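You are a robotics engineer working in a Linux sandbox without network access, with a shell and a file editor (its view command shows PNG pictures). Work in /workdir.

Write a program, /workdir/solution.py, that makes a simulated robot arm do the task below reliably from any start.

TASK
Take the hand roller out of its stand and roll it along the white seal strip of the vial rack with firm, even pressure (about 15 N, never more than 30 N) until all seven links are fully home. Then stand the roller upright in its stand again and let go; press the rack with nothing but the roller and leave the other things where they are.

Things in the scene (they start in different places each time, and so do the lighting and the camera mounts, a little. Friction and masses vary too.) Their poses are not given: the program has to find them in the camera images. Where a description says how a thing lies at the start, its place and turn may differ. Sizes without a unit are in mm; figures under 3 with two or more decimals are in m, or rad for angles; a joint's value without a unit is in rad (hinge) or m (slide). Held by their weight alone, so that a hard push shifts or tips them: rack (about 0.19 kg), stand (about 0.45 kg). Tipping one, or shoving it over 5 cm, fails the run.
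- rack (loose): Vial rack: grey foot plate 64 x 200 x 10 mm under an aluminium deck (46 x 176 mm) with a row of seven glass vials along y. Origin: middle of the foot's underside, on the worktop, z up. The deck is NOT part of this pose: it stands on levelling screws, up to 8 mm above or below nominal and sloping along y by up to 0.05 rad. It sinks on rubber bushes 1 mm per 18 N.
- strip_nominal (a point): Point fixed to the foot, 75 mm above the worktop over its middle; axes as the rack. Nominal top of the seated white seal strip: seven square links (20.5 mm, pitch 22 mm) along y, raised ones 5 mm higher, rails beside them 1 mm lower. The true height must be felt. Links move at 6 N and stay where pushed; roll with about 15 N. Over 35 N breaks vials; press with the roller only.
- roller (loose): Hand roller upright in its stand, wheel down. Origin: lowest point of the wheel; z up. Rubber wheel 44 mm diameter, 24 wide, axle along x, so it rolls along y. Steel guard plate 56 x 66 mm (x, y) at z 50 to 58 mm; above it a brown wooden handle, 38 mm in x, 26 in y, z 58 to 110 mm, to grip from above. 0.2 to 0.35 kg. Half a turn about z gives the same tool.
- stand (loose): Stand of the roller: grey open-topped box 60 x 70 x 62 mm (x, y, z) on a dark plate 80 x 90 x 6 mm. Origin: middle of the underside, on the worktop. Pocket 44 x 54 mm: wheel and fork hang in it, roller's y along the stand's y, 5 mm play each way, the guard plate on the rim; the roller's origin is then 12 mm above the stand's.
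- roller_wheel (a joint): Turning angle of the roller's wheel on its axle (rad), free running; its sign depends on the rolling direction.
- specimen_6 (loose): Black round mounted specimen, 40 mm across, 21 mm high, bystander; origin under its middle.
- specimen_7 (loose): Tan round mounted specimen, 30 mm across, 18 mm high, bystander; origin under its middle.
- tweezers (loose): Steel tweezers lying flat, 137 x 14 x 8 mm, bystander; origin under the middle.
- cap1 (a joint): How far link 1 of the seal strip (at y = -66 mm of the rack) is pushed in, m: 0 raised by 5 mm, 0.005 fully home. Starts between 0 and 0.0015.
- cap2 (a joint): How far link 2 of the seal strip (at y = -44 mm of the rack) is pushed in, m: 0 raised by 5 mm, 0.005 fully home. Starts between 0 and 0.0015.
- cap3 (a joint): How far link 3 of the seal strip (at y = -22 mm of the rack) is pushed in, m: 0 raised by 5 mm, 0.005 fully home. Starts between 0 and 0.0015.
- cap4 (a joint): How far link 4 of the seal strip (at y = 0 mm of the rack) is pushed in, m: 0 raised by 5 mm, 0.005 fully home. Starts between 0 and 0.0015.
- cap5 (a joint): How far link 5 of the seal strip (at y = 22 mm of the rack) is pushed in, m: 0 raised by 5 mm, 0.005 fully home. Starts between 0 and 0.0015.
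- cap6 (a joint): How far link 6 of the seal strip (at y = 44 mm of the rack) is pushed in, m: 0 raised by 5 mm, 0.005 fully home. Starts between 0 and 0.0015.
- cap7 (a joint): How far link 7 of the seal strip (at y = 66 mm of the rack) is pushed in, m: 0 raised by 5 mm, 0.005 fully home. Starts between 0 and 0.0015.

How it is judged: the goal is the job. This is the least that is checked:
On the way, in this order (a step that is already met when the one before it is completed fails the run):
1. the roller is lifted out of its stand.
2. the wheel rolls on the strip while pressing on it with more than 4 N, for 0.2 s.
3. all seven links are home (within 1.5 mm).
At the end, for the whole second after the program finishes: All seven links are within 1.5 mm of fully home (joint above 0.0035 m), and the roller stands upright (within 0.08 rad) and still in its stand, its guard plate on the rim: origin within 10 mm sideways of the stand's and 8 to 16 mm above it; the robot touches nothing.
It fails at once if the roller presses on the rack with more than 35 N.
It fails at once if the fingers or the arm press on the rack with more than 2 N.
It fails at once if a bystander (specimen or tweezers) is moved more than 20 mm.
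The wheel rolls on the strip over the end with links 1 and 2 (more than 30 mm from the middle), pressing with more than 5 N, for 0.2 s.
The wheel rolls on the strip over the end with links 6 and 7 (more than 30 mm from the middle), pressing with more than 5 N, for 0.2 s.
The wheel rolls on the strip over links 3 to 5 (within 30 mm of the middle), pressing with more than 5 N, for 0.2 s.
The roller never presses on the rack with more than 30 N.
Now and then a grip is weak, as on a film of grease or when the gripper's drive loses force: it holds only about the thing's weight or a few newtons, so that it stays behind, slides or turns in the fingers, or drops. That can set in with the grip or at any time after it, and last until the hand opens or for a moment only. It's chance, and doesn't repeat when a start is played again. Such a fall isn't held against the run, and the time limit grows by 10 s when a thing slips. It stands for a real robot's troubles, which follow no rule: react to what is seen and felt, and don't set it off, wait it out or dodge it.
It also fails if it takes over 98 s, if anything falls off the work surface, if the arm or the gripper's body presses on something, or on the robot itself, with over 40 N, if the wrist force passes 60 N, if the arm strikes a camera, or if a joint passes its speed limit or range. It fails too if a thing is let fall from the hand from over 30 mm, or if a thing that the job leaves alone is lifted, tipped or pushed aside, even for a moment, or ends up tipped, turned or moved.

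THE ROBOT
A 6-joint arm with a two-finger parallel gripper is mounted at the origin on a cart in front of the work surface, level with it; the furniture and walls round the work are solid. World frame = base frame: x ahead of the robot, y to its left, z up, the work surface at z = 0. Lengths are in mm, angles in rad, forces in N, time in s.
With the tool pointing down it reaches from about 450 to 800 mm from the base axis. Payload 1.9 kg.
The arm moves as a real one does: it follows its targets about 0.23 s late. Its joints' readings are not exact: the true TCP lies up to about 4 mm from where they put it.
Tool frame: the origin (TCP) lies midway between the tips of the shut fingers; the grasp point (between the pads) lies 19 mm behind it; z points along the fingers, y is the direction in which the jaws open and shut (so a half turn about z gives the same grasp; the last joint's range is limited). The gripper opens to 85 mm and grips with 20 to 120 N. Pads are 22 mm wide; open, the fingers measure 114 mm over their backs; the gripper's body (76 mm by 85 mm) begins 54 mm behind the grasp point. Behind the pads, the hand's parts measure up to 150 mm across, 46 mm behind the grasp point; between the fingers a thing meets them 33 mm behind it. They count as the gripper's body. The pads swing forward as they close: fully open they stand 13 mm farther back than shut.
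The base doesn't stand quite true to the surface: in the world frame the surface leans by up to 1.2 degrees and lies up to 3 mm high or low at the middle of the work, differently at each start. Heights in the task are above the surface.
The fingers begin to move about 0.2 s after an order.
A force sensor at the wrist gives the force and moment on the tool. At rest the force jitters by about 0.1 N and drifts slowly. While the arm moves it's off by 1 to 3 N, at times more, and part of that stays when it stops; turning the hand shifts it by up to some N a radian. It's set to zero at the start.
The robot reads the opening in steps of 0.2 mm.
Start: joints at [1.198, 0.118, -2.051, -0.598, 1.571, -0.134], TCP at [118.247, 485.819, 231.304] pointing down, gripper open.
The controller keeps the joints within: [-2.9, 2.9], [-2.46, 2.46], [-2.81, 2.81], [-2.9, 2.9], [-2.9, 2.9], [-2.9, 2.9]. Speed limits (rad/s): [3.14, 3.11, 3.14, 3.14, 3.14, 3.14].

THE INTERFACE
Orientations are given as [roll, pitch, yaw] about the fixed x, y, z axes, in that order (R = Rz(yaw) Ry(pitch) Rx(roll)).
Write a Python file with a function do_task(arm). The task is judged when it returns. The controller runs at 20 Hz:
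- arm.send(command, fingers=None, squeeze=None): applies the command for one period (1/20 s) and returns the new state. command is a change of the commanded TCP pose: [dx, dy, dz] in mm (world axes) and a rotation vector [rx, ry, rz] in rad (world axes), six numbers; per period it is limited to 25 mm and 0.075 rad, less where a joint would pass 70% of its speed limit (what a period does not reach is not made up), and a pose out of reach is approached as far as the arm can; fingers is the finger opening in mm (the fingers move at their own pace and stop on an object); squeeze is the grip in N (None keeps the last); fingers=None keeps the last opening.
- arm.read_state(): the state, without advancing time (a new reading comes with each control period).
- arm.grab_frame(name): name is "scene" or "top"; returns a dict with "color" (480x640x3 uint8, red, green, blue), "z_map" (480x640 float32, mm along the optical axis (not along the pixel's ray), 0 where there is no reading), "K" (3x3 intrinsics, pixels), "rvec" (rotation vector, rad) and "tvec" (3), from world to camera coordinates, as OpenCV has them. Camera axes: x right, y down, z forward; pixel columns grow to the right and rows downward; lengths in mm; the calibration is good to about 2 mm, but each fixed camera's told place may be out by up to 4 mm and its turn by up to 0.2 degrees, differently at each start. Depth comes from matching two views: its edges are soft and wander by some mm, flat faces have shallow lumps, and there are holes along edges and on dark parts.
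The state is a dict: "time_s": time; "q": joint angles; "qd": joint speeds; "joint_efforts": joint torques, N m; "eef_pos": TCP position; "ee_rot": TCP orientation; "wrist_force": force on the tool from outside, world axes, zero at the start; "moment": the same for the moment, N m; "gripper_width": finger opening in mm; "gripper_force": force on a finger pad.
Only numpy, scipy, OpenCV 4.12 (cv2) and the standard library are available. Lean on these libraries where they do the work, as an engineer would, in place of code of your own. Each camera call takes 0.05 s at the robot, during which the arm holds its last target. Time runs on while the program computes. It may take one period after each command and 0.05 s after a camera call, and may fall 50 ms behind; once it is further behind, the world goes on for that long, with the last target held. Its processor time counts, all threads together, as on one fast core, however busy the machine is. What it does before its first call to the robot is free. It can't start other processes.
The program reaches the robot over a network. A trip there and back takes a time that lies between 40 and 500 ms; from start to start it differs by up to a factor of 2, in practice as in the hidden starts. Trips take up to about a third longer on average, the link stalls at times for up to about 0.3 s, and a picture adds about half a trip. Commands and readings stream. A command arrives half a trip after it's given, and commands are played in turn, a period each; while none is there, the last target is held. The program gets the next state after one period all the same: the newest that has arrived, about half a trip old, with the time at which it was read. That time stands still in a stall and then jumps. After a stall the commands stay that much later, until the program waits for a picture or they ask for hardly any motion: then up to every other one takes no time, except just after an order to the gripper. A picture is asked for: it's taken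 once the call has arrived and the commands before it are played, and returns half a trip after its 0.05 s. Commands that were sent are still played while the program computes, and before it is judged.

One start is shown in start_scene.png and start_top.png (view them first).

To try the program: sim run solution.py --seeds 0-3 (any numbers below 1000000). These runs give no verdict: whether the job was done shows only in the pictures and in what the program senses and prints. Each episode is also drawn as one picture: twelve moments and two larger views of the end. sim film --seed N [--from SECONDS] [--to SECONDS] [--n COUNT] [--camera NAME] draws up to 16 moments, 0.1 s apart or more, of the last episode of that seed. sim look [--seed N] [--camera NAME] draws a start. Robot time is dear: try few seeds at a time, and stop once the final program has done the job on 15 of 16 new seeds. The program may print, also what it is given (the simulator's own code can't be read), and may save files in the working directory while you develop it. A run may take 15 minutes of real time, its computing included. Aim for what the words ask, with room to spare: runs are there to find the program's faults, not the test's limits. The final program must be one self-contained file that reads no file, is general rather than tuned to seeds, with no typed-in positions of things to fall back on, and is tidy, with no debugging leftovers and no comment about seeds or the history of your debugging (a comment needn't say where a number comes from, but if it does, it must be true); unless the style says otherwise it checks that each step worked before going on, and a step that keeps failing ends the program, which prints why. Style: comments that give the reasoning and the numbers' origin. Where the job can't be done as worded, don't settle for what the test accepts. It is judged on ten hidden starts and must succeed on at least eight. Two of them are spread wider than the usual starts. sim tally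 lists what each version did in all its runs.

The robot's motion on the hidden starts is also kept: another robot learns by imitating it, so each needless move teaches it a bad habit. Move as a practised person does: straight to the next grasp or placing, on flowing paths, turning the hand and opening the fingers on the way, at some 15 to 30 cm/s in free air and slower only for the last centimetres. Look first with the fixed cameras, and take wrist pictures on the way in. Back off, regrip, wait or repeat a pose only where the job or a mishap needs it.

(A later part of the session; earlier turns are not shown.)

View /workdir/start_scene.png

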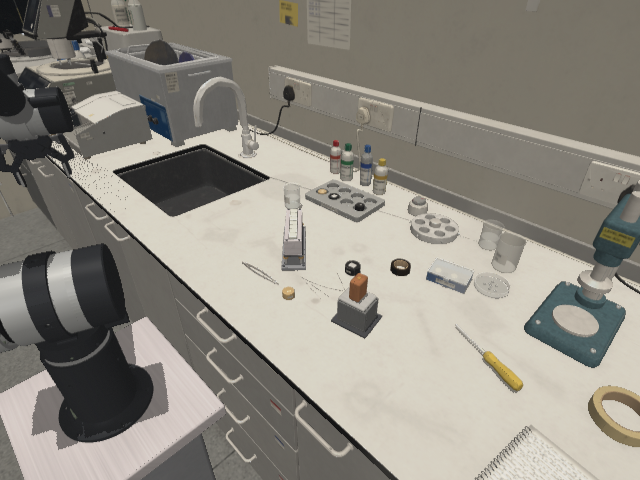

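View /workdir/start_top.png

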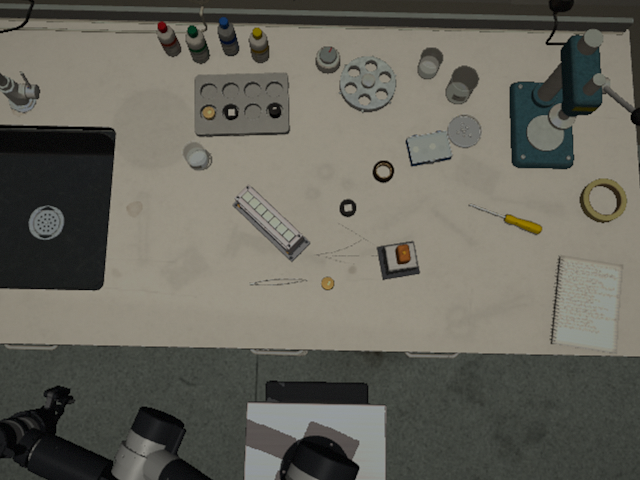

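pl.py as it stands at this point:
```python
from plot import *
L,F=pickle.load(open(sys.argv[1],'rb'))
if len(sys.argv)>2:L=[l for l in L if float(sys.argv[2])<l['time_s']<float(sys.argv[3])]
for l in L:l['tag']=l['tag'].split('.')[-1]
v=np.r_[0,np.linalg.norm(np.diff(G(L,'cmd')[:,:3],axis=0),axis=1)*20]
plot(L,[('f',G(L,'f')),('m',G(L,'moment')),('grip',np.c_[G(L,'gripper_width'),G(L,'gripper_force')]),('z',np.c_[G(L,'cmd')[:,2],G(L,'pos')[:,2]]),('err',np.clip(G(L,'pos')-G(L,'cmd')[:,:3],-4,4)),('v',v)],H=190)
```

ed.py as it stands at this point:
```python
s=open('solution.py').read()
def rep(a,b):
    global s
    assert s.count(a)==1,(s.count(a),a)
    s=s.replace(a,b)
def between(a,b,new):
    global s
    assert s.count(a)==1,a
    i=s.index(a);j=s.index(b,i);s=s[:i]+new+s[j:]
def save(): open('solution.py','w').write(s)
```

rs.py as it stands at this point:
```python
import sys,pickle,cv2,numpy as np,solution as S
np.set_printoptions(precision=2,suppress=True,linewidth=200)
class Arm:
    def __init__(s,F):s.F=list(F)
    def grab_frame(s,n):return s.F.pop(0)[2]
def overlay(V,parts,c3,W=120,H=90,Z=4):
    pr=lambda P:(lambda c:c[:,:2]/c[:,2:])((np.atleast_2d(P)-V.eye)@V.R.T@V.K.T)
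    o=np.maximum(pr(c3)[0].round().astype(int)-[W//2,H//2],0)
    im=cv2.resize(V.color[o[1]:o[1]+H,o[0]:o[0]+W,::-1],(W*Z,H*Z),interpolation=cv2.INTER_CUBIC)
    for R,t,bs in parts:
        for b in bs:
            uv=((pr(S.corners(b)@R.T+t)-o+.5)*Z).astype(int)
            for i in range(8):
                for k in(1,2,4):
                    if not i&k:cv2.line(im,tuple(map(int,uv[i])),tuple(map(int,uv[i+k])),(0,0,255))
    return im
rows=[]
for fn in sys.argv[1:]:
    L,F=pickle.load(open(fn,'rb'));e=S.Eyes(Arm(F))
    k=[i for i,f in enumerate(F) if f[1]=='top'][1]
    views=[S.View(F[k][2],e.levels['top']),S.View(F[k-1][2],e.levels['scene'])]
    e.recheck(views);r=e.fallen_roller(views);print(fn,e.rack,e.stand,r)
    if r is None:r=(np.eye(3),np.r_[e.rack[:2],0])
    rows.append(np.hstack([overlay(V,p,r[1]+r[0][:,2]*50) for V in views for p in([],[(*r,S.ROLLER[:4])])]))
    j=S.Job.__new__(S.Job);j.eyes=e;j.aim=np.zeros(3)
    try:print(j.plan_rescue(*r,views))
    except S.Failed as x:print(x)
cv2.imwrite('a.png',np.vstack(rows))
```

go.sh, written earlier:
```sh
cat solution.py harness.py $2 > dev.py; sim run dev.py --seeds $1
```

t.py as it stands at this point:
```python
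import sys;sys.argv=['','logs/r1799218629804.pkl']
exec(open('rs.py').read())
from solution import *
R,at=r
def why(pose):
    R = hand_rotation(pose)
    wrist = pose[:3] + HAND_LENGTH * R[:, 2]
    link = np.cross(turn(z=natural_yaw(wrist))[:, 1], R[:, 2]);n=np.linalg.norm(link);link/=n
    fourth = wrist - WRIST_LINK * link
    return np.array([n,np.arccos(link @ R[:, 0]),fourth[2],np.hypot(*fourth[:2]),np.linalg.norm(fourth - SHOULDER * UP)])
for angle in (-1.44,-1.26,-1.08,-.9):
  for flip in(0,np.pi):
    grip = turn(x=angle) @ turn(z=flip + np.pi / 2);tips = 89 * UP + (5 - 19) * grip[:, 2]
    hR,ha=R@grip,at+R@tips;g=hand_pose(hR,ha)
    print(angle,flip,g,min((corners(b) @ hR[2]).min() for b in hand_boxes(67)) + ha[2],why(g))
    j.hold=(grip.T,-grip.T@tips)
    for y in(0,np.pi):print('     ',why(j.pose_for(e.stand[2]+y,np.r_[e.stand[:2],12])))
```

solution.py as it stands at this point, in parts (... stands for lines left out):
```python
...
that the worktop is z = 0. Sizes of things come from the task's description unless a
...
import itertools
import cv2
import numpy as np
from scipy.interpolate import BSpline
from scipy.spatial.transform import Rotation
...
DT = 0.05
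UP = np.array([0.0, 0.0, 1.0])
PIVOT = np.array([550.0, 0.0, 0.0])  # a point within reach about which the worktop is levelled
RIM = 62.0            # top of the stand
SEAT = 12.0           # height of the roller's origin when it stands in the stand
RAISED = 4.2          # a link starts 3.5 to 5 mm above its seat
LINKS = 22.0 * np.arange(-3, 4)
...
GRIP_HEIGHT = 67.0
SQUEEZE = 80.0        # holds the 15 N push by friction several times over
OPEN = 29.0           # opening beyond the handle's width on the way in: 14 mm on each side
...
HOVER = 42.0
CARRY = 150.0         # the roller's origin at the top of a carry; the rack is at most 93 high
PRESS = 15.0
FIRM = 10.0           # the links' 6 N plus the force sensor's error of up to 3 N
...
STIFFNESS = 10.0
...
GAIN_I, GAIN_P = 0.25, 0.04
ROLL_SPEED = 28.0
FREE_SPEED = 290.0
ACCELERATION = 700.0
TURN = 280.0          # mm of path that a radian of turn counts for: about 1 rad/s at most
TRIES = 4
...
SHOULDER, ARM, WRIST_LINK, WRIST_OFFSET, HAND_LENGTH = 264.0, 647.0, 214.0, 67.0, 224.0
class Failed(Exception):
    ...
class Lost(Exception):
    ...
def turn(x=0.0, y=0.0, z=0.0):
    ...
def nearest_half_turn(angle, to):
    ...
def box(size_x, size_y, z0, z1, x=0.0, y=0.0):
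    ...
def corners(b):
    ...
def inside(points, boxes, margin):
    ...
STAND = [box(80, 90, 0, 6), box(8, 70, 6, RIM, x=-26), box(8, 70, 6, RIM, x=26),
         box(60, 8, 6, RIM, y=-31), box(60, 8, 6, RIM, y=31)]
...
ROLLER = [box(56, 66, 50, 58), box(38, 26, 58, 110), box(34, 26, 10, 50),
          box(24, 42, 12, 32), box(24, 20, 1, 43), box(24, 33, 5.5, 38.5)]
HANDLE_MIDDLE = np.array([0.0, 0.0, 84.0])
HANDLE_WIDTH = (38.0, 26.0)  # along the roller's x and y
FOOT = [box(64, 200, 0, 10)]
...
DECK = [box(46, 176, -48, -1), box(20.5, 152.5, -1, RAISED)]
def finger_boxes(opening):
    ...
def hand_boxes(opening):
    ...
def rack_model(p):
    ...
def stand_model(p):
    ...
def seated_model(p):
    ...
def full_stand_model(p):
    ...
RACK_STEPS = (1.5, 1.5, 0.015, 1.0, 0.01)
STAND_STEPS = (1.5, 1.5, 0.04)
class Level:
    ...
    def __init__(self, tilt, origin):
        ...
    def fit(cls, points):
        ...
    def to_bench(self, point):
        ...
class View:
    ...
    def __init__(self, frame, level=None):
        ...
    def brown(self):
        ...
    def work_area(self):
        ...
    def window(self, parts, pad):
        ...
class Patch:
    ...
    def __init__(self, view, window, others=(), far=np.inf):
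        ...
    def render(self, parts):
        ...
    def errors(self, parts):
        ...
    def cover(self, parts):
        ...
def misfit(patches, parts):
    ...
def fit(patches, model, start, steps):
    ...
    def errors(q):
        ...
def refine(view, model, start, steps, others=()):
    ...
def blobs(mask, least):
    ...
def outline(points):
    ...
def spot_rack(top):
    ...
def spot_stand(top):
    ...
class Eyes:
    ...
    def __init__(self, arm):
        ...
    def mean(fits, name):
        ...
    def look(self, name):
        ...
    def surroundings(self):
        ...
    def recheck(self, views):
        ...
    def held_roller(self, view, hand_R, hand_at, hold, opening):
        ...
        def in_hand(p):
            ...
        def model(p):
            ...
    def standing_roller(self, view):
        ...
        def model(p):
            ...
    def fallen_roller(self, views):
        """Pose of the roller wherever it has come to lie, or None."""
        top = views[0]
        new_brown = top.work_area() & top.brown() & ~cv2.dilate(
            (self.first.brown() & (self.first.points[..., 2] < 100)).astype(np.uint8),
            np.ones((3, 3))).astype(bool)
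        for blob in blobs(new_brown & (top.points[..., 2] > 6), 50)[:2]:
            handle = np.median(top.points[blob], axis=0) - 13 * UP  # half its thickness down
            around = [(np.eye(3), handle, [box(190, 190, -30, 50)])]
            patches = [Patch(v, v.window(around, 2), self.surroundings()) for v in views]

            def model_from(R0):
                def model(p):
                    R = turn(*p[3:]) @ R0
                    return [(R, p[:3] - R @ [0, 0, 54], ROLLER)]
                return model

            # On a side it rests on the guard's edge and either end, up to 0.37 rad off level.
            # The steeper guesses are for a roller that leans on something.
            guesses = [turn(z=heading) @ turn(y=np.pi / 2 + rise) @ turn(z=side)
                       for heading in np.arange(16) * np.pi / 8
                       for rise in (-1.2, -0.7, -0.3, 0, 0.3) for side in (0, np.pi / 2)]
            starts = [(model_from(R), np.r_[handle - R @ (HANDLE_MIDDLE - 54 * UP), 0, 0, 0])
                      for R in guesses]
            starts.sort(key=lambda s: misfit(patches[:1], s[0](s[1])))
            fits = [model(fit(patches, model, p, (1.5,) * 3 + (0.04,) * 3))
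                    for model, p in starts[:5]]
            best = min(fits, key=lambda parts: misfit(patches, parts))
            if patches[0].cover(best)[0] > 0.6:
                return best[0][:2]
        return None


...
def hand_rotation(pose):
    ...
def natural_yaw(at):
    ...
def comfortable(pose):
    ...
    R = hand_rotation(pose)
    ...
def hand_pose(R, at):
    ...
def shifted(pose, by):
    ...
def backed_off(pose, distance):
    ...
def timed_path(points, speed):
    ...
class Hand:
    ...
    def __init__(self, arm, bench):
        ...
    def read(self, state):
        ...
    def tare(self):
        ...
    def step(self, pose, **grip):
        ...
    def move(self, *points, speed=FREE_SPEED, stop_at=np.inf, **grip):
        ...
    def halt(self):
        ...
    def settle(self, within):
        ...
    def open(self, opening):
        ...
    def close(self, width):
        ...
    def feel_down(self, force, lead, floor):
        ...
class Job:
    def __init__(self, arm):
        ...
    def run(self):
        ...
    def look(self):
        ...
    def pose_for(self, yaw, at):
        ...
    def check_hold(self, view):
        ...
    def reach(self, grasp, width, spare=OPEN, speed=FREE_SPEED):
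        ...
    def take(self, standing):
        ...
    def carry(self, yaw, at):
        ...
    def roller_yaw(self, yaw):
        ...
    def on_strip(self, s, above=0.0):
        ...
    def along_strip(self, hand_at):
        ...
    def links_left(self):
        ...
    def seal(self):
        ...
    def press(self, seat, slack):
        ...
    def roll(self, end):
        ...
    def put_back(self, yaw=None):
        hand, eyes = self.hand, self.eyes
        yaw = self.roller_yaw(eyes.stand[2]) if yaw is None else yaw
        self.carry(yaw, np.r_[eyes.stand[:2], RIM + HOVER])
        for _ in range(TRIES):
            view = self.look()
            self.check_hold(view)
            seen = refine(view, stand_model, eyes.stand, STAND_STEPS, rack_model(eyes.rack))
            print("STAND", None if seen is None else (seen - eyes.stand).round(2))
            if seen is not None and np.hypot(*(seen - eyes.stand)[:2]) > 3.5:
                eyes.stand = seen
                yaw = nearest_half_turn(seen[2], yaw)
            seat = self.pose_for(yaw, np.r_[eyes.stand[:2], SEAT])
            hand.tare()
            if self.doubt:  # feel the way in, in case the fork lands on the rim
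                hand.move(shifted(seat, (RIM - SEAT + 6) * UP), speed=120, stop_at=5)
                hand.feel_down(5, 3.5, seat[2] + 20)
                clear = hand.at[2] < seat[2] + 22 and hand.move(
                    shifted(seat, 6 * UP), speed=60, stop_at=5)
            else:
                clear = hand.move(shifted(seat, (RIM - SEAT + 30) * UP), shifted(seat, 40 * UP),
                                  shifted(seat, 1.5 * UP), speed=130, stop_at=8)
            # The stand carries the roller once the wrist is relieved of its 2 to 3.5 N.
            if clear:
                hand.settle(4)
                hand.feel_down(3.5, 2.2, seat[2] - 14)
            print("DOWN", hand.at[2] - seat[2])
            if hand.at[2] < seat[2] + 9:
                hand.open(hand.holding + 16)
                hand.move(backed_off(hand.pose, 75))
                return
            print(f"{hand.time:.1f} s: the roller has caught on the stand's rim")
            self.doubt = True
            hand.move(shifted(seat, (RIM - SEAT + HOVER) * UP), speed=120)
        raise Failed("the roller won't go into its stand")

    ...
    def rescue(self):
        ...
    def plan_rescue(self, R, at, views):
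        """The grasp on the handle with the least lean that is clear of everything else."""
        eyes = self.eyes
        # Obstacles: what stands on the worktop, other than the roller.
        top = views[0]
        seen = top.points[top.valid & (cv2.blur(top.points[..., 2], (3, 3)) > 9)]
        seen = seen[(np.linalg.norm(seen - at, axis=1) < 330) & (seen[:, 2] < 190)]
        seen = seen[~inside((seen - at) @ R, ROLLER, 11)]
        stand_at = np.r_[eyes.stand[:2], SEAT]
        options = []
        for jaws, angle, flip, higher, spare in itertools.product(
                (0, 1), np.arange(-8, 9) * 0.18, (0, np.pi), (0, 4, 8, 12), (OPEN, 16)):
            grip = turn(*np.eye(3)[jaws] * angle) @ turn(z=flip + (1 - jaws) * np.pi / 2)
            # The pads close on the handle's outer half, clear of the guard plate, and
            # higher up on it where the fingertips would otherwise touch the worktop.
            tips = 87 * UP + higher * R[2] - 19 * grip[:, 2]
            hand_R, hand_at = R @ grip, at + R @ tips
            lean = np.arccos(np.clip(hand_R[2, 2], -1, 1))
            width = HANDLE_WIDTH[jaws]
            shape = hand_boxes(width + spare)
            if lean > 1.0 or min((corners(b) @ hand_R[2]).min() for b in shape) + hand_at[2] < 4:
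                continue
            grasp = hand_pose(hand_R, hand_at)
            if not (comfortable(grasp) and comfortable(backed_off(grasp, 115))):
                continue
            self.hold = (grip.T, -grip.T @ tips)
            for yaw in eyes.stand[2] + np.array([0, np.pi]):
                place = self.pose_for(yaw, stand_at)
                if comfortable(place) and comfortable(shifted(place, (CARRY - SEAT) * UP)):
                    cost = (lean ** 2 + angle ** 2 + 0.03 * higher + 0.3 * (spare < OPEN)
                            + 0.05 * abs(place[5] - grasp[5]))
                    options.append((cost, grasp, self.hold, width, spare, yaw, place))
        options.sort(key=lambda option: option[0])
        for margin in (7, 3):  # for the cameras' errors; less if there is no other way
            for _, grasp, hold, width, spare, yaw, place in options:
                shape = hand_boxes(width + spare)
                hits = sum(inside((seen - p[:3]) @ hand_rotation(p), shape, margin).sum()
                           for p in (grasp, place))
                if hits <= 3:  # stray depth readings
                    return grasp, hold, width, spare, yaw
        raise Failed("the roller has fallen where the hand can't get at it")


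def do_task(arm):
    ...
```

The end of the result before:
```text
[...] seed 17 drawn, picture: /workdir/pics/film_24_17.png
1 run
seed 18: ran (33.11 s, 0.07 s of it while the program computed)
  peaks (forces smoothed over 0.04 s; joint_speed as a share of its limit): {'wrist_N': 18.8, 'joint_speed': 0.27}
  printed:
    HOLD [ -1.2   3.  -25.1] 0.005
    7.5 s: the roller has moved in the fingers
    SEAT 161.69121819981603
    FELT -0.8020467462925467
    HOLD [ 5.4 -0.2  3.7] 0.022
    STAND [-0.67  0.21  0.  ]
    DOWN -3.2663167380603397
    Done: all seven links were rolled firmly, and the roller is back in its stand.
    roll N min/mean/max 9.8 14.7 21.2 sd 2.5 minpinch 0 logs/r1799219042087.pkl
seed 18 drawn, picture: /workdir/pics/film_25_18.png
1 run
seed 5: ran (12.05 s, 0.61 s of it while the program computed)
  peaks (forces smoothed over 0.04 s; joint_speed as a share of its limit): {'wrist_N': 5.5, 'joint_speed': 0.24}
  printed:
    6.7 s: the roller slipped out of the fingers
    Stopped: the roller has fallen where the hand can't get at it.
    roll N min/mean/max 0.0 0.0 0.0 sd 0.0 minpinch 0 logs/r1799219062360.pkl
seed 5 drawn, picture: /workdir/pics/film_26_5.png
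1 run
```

```bash
cd /workdir; cat > t.py <<'E'
import sys;sys.argv=['','logs/r1799218629804.pkl']
import solution as S
oi=S.inside;cnt=[]
def ins(p,b,m):
    r=oi(p,b,m)
    if len(b)==5 and len(cnt)<12:cnt.append(1);print(m,r.sum(),p[r][:3].round().tolist())
    return r
S.inside=ins
exec(open('rs.py').read())
E
python3 t.py; python3 pl.py logs/r1799218960214.pkl 11 34; cp a.png b.png; python3 pl.py logs/r1799219042087.pkl 4 34
```

View /workdir/b.png

View /workdir/a.png

```text
logs/r1799218629804.pkl [ 538.11 -276.26   -0.33   79.22   -0.03] [456.8  219.76  -0.25] (array([[ 0.96, -0.14, -0.25],
       [-0.28, -0.35, -0.9 ],
       [ 0.04,  0.93, -0.37]]), array([491.86, -59.29,  48.73]))
7 12 [[-15.0, -82.0, 52.0], [-21.0, -81.0, 51.0], [-22.0, -81.0, 53.0]]
7 9 [[19.0, -49.0, 33.0], [-14.0, -39.0, 53.0], [13.0, -43.0, 44.0]]
7 12 [[15.0, 82.0, 52.0], [21.0, 81.0, 51.0], [22.0, 81.0, 53.0]]
7 9 [[-19.0, 49.0, 33.0], [14.0, 39.0, 53.0], [-13.0, 43.0, 44.0]]
7 8 [[5.0, -36.0, -5.0], [6.0, -34.0, -3.0], [0.0, -35.0, -6.0]]
7 10 [[16.0, -49.0, 36.0], [-20.0, -39.0, 50.0], [8.0, -43.0, 45.0]]
7 12 [[-15.0, -82.0, 52.0], [-21.0, -81.0, 51.0], [-22.0, -81.0, 53.0]]
7 16 [[-23.0, 24.0, 106.0], [29.0, 33.0, 71.0], [-31.0, 21.0, 115.0]]
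7 12 [[15.0, 82.0, 52.0], [21.0, 81.0, 51.0], [22.0, 81.0, 53.0]]
7 16 [[23.0, -24.0, 106.0], [-29.0, -33.0, 71.0], [31.0, -21.0, 115.0]]
7 12 [[-15.0, -82.0, 52.0], [-21.0, -81.0, 51.0], [-22.0, -81.0, 53.0]]
7 10 [[19.0, -49.0, 33.0], [-14.0, -39.0, 53.0], [13.0, -43.0, 44.0]]
the roller has fallen where the hand can't get at it
```

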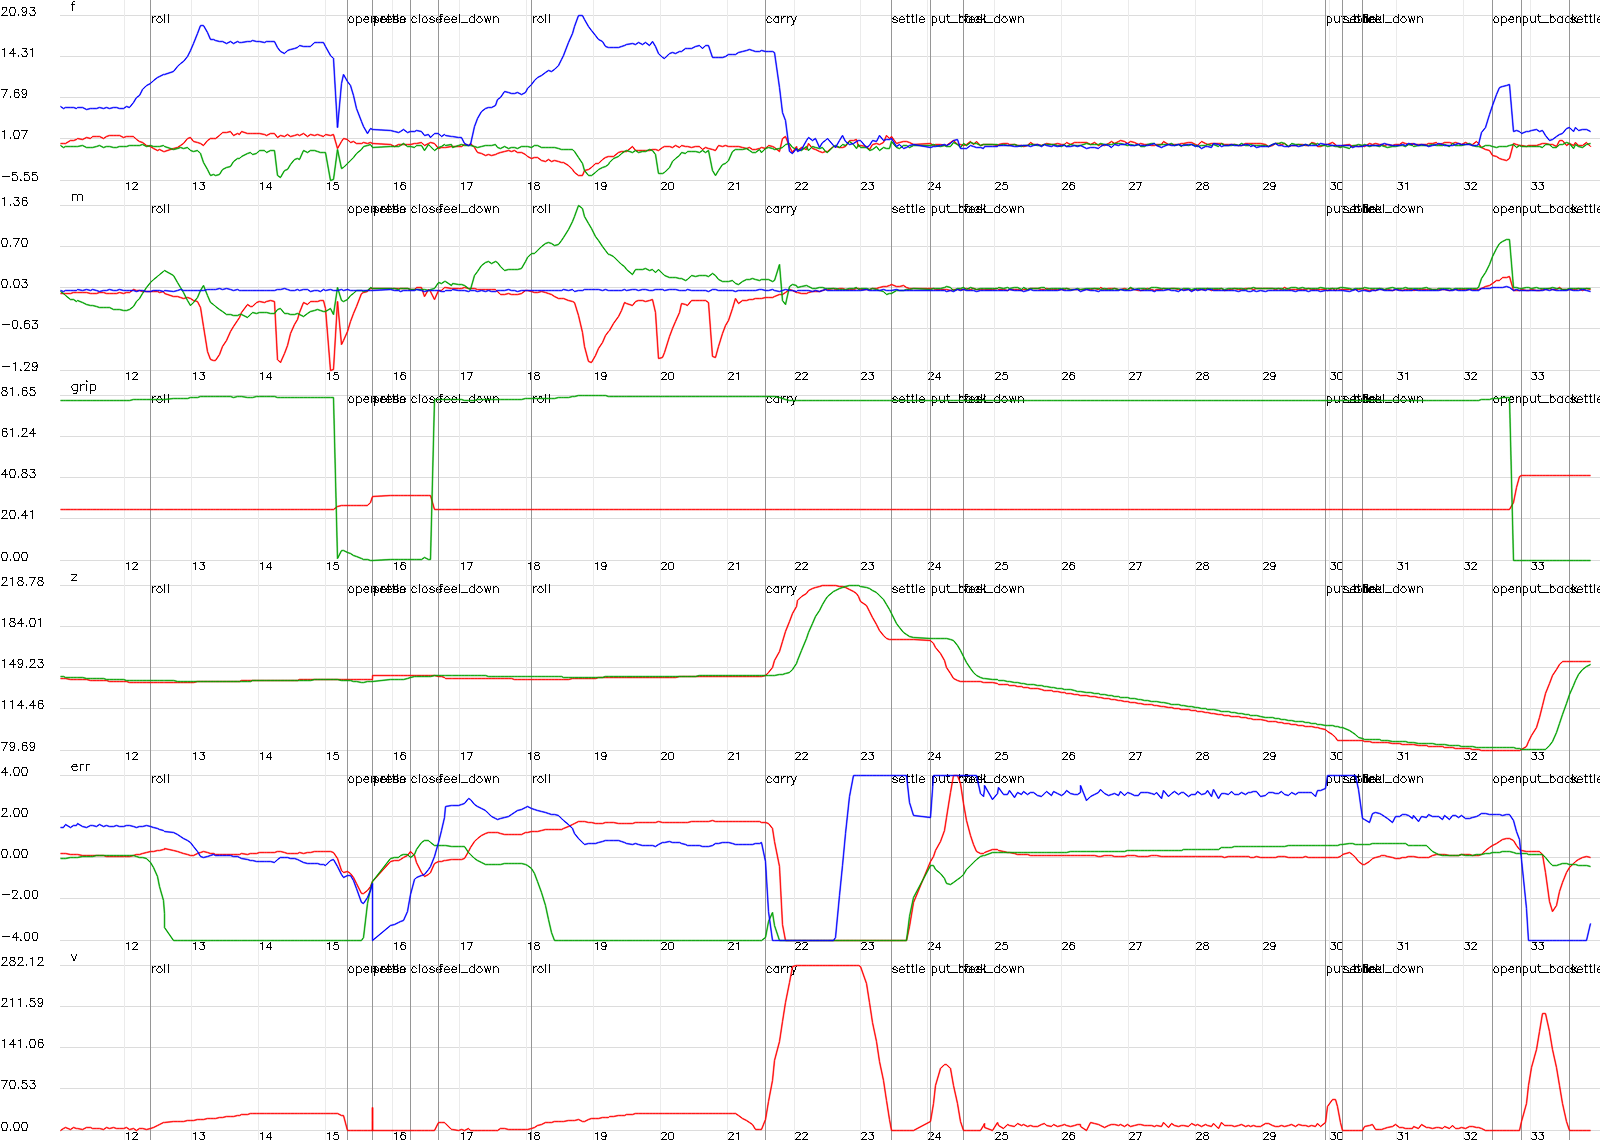

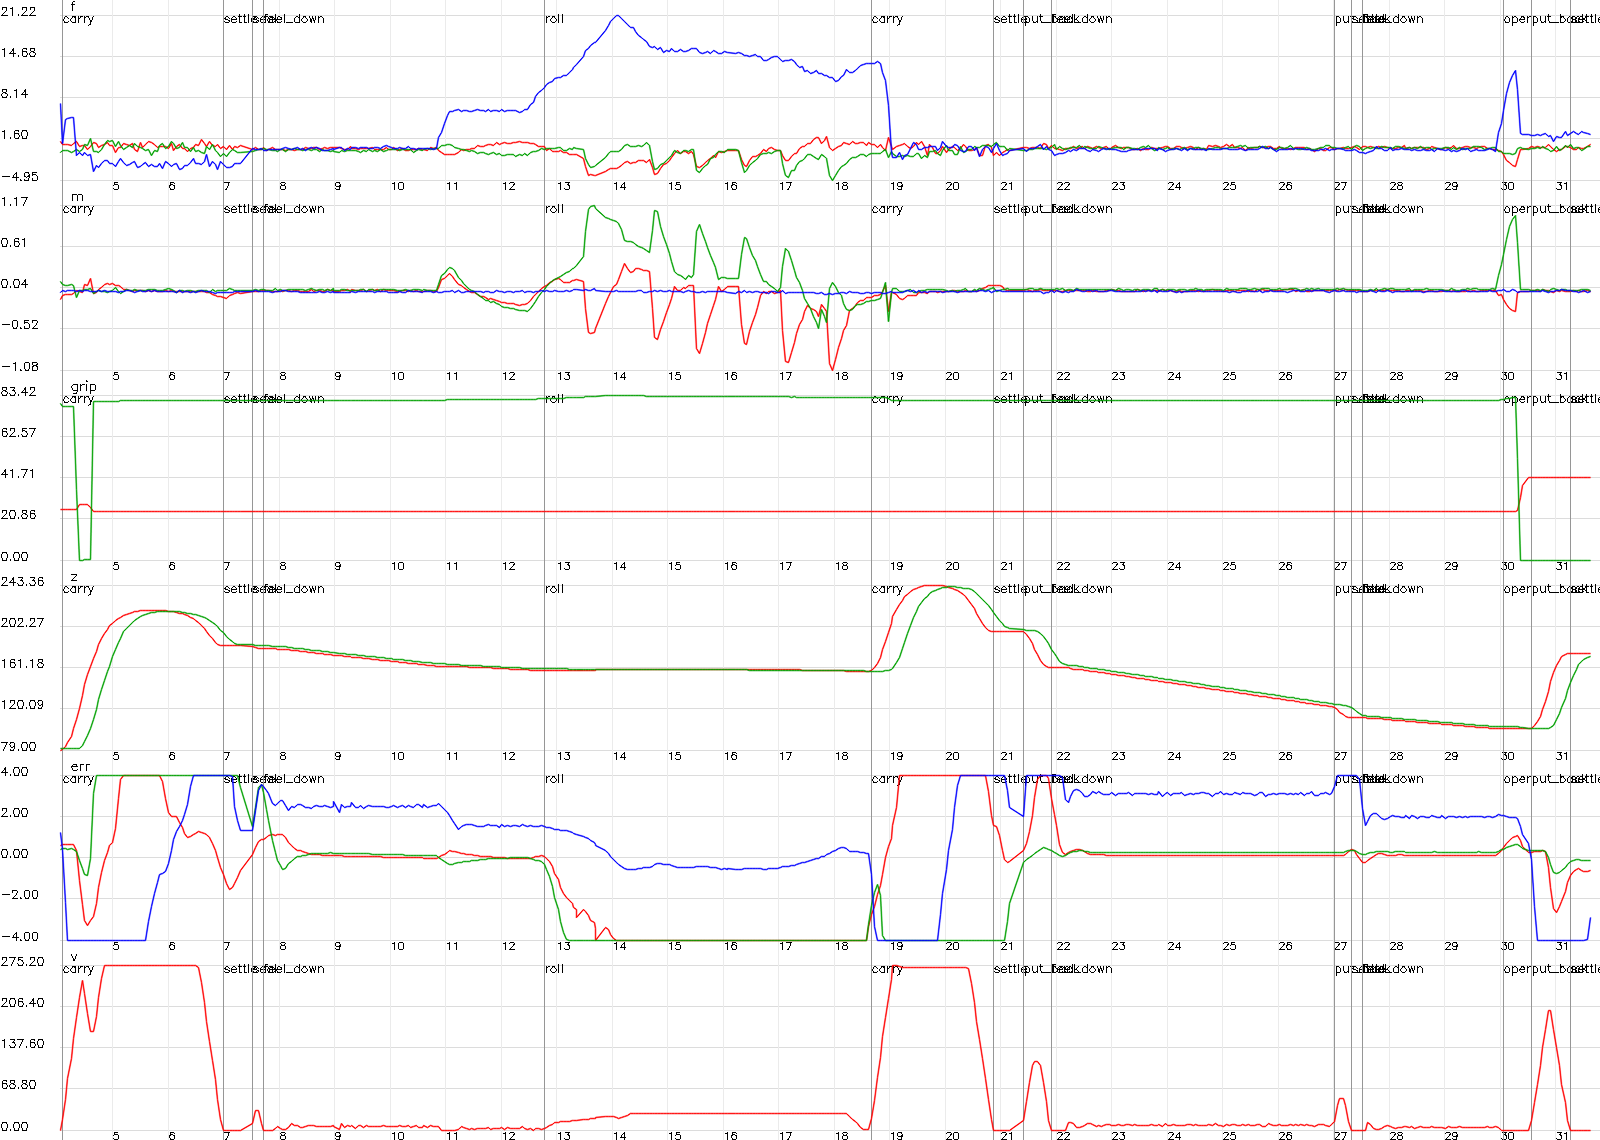

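```bash
cd /workdir; cat > e3.py <<'E'
from ed import *
between("        top = views[0]\n        seen = top.points[top.valid &","        stand_at =",'''        top = views[0]
        depth = cv2.medianBlur(top.depth, 3)
        seen = (top.rays * depth[..., None] + top.eye)[top.valid & (depth > 0)]
        seen = seen[(seen[:, 2] > 11) & (seen[:, 2] < 190)]  # above the noise, below the arm
        seen = seen[~inside((seen - at) @ R, ROLLER, 11)]
''')
rep('''        options = []
''','''        near_roller = seen[np.linalg.norm(seen - at, axis=1) < 330]
        # The guard plate keeps the fingers off the stand itself.
        near_stand = seen[abs(np.linalg.norm((seen - stand_at)[:, :2], axis=1) - 190) < 135]
        options = []
''')
rep('''inside((seen - p[:3]) @ hand_rotation(p), shape, margin).sum()
                           for p in (grasp, place))''','''inside((near - p[:3]) @ hand_rotation(p), shape, margin).sum()
                           for near, p in ((near_roller, grasp), (near_stand, place)))''')
rep("for margin in (7, 3)","for margin in (7, 4, 1)")
rep('''                hand.move(shifted(seat, (RIM - SEAT + 6) * UP), speed=120, stop_at=5)
                hand.feel_down(5, 3.5, seat[2] + 20)
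                clear = hand.at[2] < seat[2] + 22 and hand.move(
                    shifted(seat, 6 * UP), speed=60, stop_at=5)''','''                hand.move(shifted(seat, (RIM - SEAT + 3) * UP), speed=120, stop_at=5)
                hand.feel_down(5, 3.5, seat[2] + 30)  # by then the fork is 10 mm in
                clear = hand.at[2] < seat[2] + 32 and hand.move(
                    shifted(seat, 4 * UP), speed=60, stop_at=5)''')
save()
E
python3 e3.py; time python3 rs.py logs/r1799218688525.pkl logs/r1799218629804.pkl logs/r1799218629793.pkl logs/r1799219062360.pkl
```

```text
logs/r1799218688525.pkl [628.27  72.05  -0.42  73.16   0.  ] [ 511.3  -281.9    -0.19] (array([[-0.7 , -0.24,  0.68],
       [ 0.72, -0.18,  0.67],
       [-0.04,  0.95,  0.3 ]]), array([ 470.84, -186.44,   12.48]))
(array([ 523.08, -135.24,   22.2 ,   -0.41,    0.37,   -2.38]), (array([[ 0.  ,  0.75, -0.66],
       [-1.  ,  0.  , -0.  ],
       [ 0.  ,  0.66,  0.75]]), array([ 57.37,   0.  , -46.41])), 38.0, 29.0, np.float64(2.9556615640446644))
logs/r1799218629804.pkl [ 538.11 -276.26   -0.33   79.22   -0.03] [456.8  219.76  -0.25] (array([[ 0.96, -0.14, -0.25],
       [-0.28, -0.35, -0.9 ],
       [ 0.04,  0.93, -0.37]]), array([491.86, -59.29,  48.73]))
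(array([ 474.83, -123.37,   16.29,    0.83,   -0.27,    1.3 ]), (array([[ 0.  ,  0.47, -0.88],
       [-1.  ,  0.  , -0.  ],
       [ 0.  ,  0.88,  0.47]]), array([ 67.56,   0.44, -29.74])), 38.0, 29.0, np.float64(-0.25202897728743706))
logs/r1799218629793.pkl [ 413.16 -152.75   -0.24   71.65    0.01] [589.23  99.9    0.21] (array([[ 0.98, -0.1 , -0.2 ],
       [-0.22, -0.36, -0.91],
       [ 0.02,  0.93, -0.37]]), array([ 494.64, -142.35,   48.54]))
the roller has fallen where the hand can't get at it
logs/r1799219062360.pkl [ 538.11 -276.26   -0.33   79.22   -0.03] [456.8  219.76  -0.25] (array([[ 0.95,  0.07,  0.31],
       [ 0.31, -0.37, -0.87],
       [ 0.06,  0.93, -0.38]]), array([463.89, -67.01,  49.42]))
the roller has fallen where the hand can't get at it

real	0m2.479s
user	0m2.905s
sys	0m0.100s
```

View /workdir/a.png

```bash
cd /workdir; sh go.sh 20-22 inj_drop.py;  sh go.sh 23-30 | grep -v -e SEAT -e drawn -e printed
```

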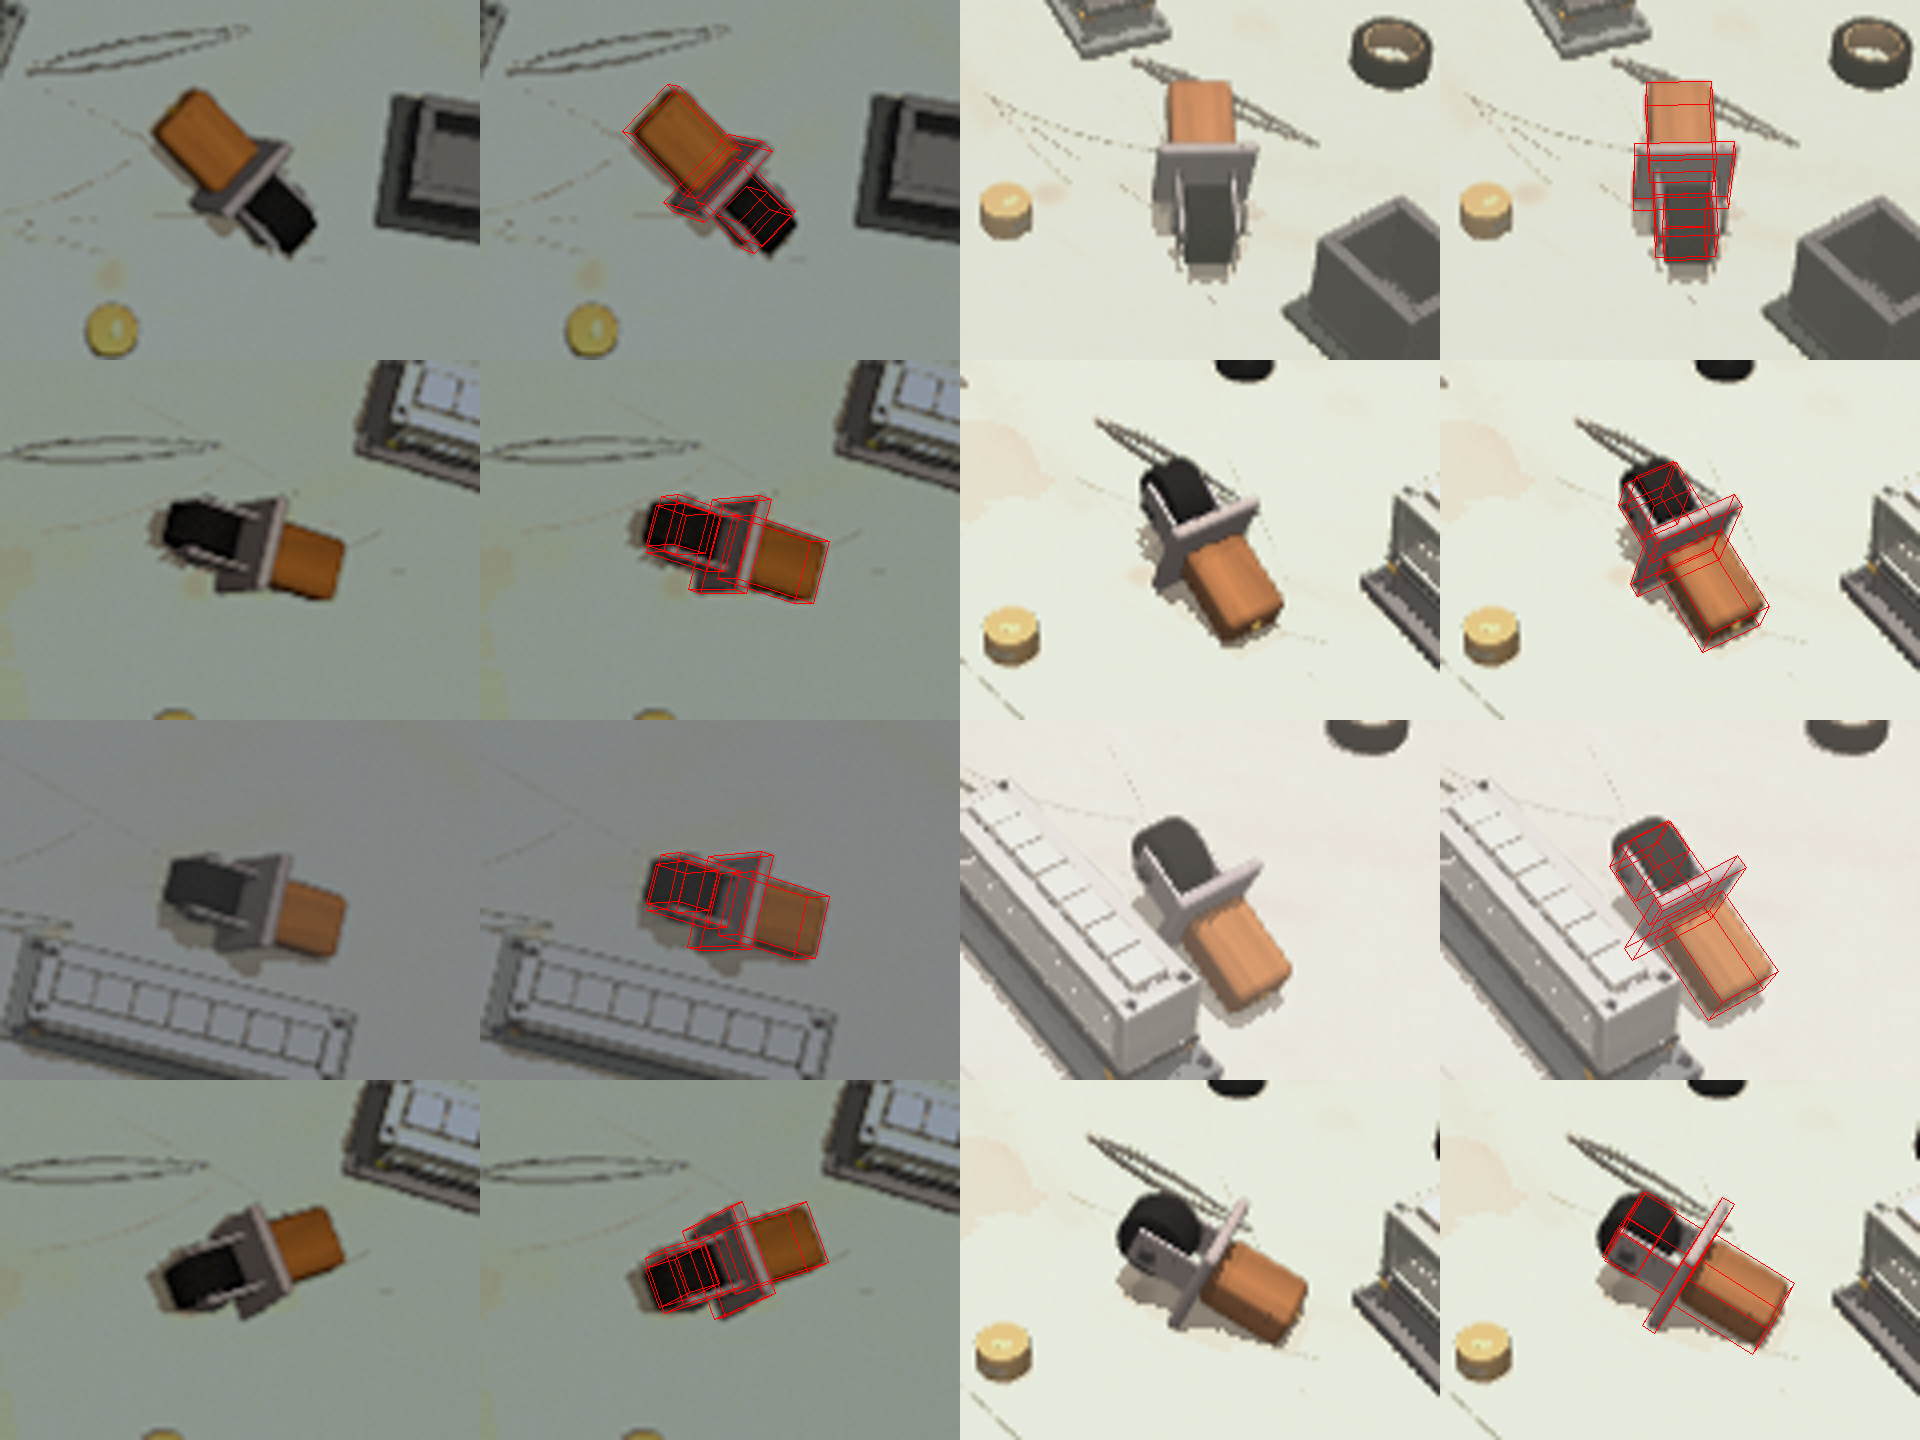

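```text
seed 20: ran (11.82 s, 0.56 s of it while the program computed)
  peaks (forces smoothed over 0.04 s; joint_speed as a share of its limit): {'wrist_N': 5.28, 'joint_speed': 0.23}
  printed:
    6.7 s: the roller slipped out of the fingers
    Stopped: the roller has fallen where the hand can't get at it.
    roll N min/mean/max 0.0 0.0 0.0 sd 0.0 minpinch 0 logs/r1799219137999.pkl
seed 21: ran (57.87 s, 0.62 s of it while the program computed)
  peaks (forces smoothed over 0.04 s; joint_speed as a share of its limit): {'wrist_N': 15.08, 'joint_speed': 0.39}
  printed:
    7.9 s: the roller slipped out of the fingers
    PLAN [[-0.25, 0.37, 0.9], [0.97, 0.08, 0.23], [0.01, 0.93, -0.38]] [352.  33.  50.] [ 4.1599e+02  4.9650e+01  1.7430e+01 -2.1000e-01  8.5000e-01  2.6000e-01] 38.0 29.0
    STAND [ 0.1  -0.21 -0.01]
    DOWN -4.667182288750681
    HOLD [1.2 1.4 2.5] 0.025
    SEAT 138.84908670985175
    FELT 0.6705584479014419
    HOLD [ 0.9  3.6 -0.3] 0.009
    STAND [ 0.74  5.15 -0.01]
    DOWN -0.291708256668187
    Done: all seven links were rolled firmly, and the roller is back in its stand.
    roll N min/mean/max 9.6 13.5 17.2 sd 1.2 minpinch 0 logs/r1799219188411.pkl
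seed 22: ran (12.17 s, 0.73 s of it while the program computed)
  peaks (forces smoothed over 0.04 s; joint_speed as a share of its limit): {'wrist_N': 4.59, 'joint_speed': 0.19}
  printed:
    6.7 s: the roller slipped out of the fingers
    Stopped: the roller has fallen where the hand can't get at it.
    roll N min/mean/max 0.0 0.0 0.0 sd 0.0 minpinch 0 logs/r1799219137973.pkl
seed 20 drawn, picture: /workdir/pics/film_29_20.png
seed 21 drawn, picture: /workdir/pics/film_29_21.png
seed 22 drawn, picture: /workdir/pics/film_29_22.png
3 run
seed 23: ran (27.32 s, 0.07 s of it while the program computed)
  peaks (forces smoothed over 0.04 s; joint_speed as a share of its limit): {'wrist_N': 14.38, 'joint_speed': 0.19}
    HOLD [ 2.1 -0.6  1.3] 0.011
    FELT 2.9357036667740886
    HOLD [1.6 0.  0.7] 0.019
    STAND [2.23 1.47 0.  ]
    DOWN -0.007319998702286057
    Done: all seven links were rolled firmly, and the roller is back in its stand.
    roll N min/mean/max 10.0 14.1 16.4 sd 1.3 minpinch 78 logs/r1799219234140.pkl
seed 24: ran (27.3 s, 0.13 s of it while the program computed)
  peaks (forces smoothed over 0.04 s; joint_speed as a share of its limit): {'wrist_N': 15.69, 'joint_speed': 0.29}
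    HOLD [ 1.7  5.2 -1.2] 0.012
    FELT -1.0693732149275377
    HOLD [ 3.7  5.3 -0.1] 0.007
    STAND [-1.35 -0.46 -0.01]
    DOWN -0.012009509271621255
    Done: all seven links were rolled firmly, and the roller is back in its stand.
    roll N min/mean/max 9.7 15.5 17.7 sd 1.8 minpinch 78 logs/r1799219234999.pkl
seed 25: ran (27.82 s, 0.12 s of it while the program computed)
  peaks (forces smoothed over 0.04 s; joint_speed as a share of its limit): {'wrist_N': 18.82, 'joint_speed': 0.22}
    HOLD [ 4.  -1.4 -1.2] 0.041
    FELT -1.1931966113356793
    HOLD [ 2.6 -0.4 -0.5] 0.019
    STAND [ 0.15 -1.05 -0.01]
    DOWN -0.5534913195269979
    Done: all seven links were rolled firmly, and the roller is back in its stand.
    roll N min/mean/max 9.1 14.4 20.5 sd 2.3 minpinch 78 logs/r1799219234551.pkl
seed 26: ran (25.53 s, 0.08 s of it while the program computed)
  peaks (forces smoothed over 0.04 s; joint_speed as a share of its limit): {'wrist_N': 16.69, 'joint_speed': 0.2}
    HOLD [ 2.1  3.6 -0.5] 0.018
    FELT 0.7723471878099417
    HOLD [ 4.4  3.4 -1.4] 0.003
    STAND [ 0.49 -1.03 -0.03]
    DOWN -1.4698234950796092
    Done: all seven links were rolled firmly, and the roller is back in its stand.
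    roll N min/mean/max 9.5 15.0 19.4 sd 1.9 minpinch 78 logs/r1799219234139.pkl
seed 27: ran (28.1 s, 0.08 s of it while the program computed)
  peaks (forces smoothed over 0.04 s; joint_speed as a share of its limit): {'wrist_N': 13.36, 'joint_speed': 0.31}
    5.8 s: the roller slipped out of the fingers
    HOLD [1.1 1.2 1.1] 0.082
    FELT 2.922501962159714
    HOLD [1.6 3.6 0.4] 0.043
    STAND [-1.23  0.45 -0.01]
    DOWN 0.09393628371697105
    Done: all seven links were rolled firmly, and the roller is back in its stand.
    roll N min/mean/max 9.6 13.3 15.5 sd 1.0 minpinch 0 logs/r1799219287237.pkl
seed 28: ran (26.43 s, 0.07 s of it while the program computed)
  peaks (forces smoothed over 0.04 s; joint_speed as a share of its limit): {'wrist_N': 14.29, 'joint_speed': 0.2}
    HOLD [4.9 3.6 0.8] 0.043
    FELT 1.6054803491732912
    HOLD [ 3.3  4.1 -0.2] 0.007
    STAND [-1.44 -0.41 -0.01]
    DOWN -0.17485265740549494
    Done: all seven links were rolled firmly, and the roller is back in its stand.
    roll N min/mean/max 10.3 14.0 16.6 sd 1.0 minpinch 78 logs/r1799219276009.pkl
seed 29: ran (26.7 s, 0.14 s of it while the program computed)
  peaks (forces smoothed over 0.04 s; joint_speed as a share of its limit): {'wrist_N': 14.06, 'joint_speed': 0.2}
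    HOLD [ 3.2 -0.5 -0.2] 0.012
    FELT 2.529434594123444
    HOLD [ 2.  -0.3 -0.8] 0.033
    STAND [ 0.94 -0.87  0.01]
    DOWN -0.8123706936430324
    Done: all seven links were rolled firmly, and the roller is back in its stand.
    roll N min/mean/max 9.7 13.9 16.4 sd 1.2 minpinch 78 logs/r1799219271894.pkl
seed 30: ran (29.26 s, 0.07 s of it while the program computed)
  peaks (forces smoothed over 0.04 s; joint_speed as a share of its limit): {'wrist_N': 21.6, 'joint_speed': 0.32}
    HOLD [ 1.  -3.2  0.7] 0.004
    FELT 2.6005984939574773
    HOLD [ 2.1 -0.1  0.6] 0.001
    STAND [ 0.52  0.91 -0.01]
    DOWN 0.03797282423666104
    Done: all seven links were rolled firmly, and the roller is back in its stand.
    roll N min/mean/max 7.2 14.2 23.8 sd 3.7 minpinch 78 logs/r1799219278697.pkl
8 run
```

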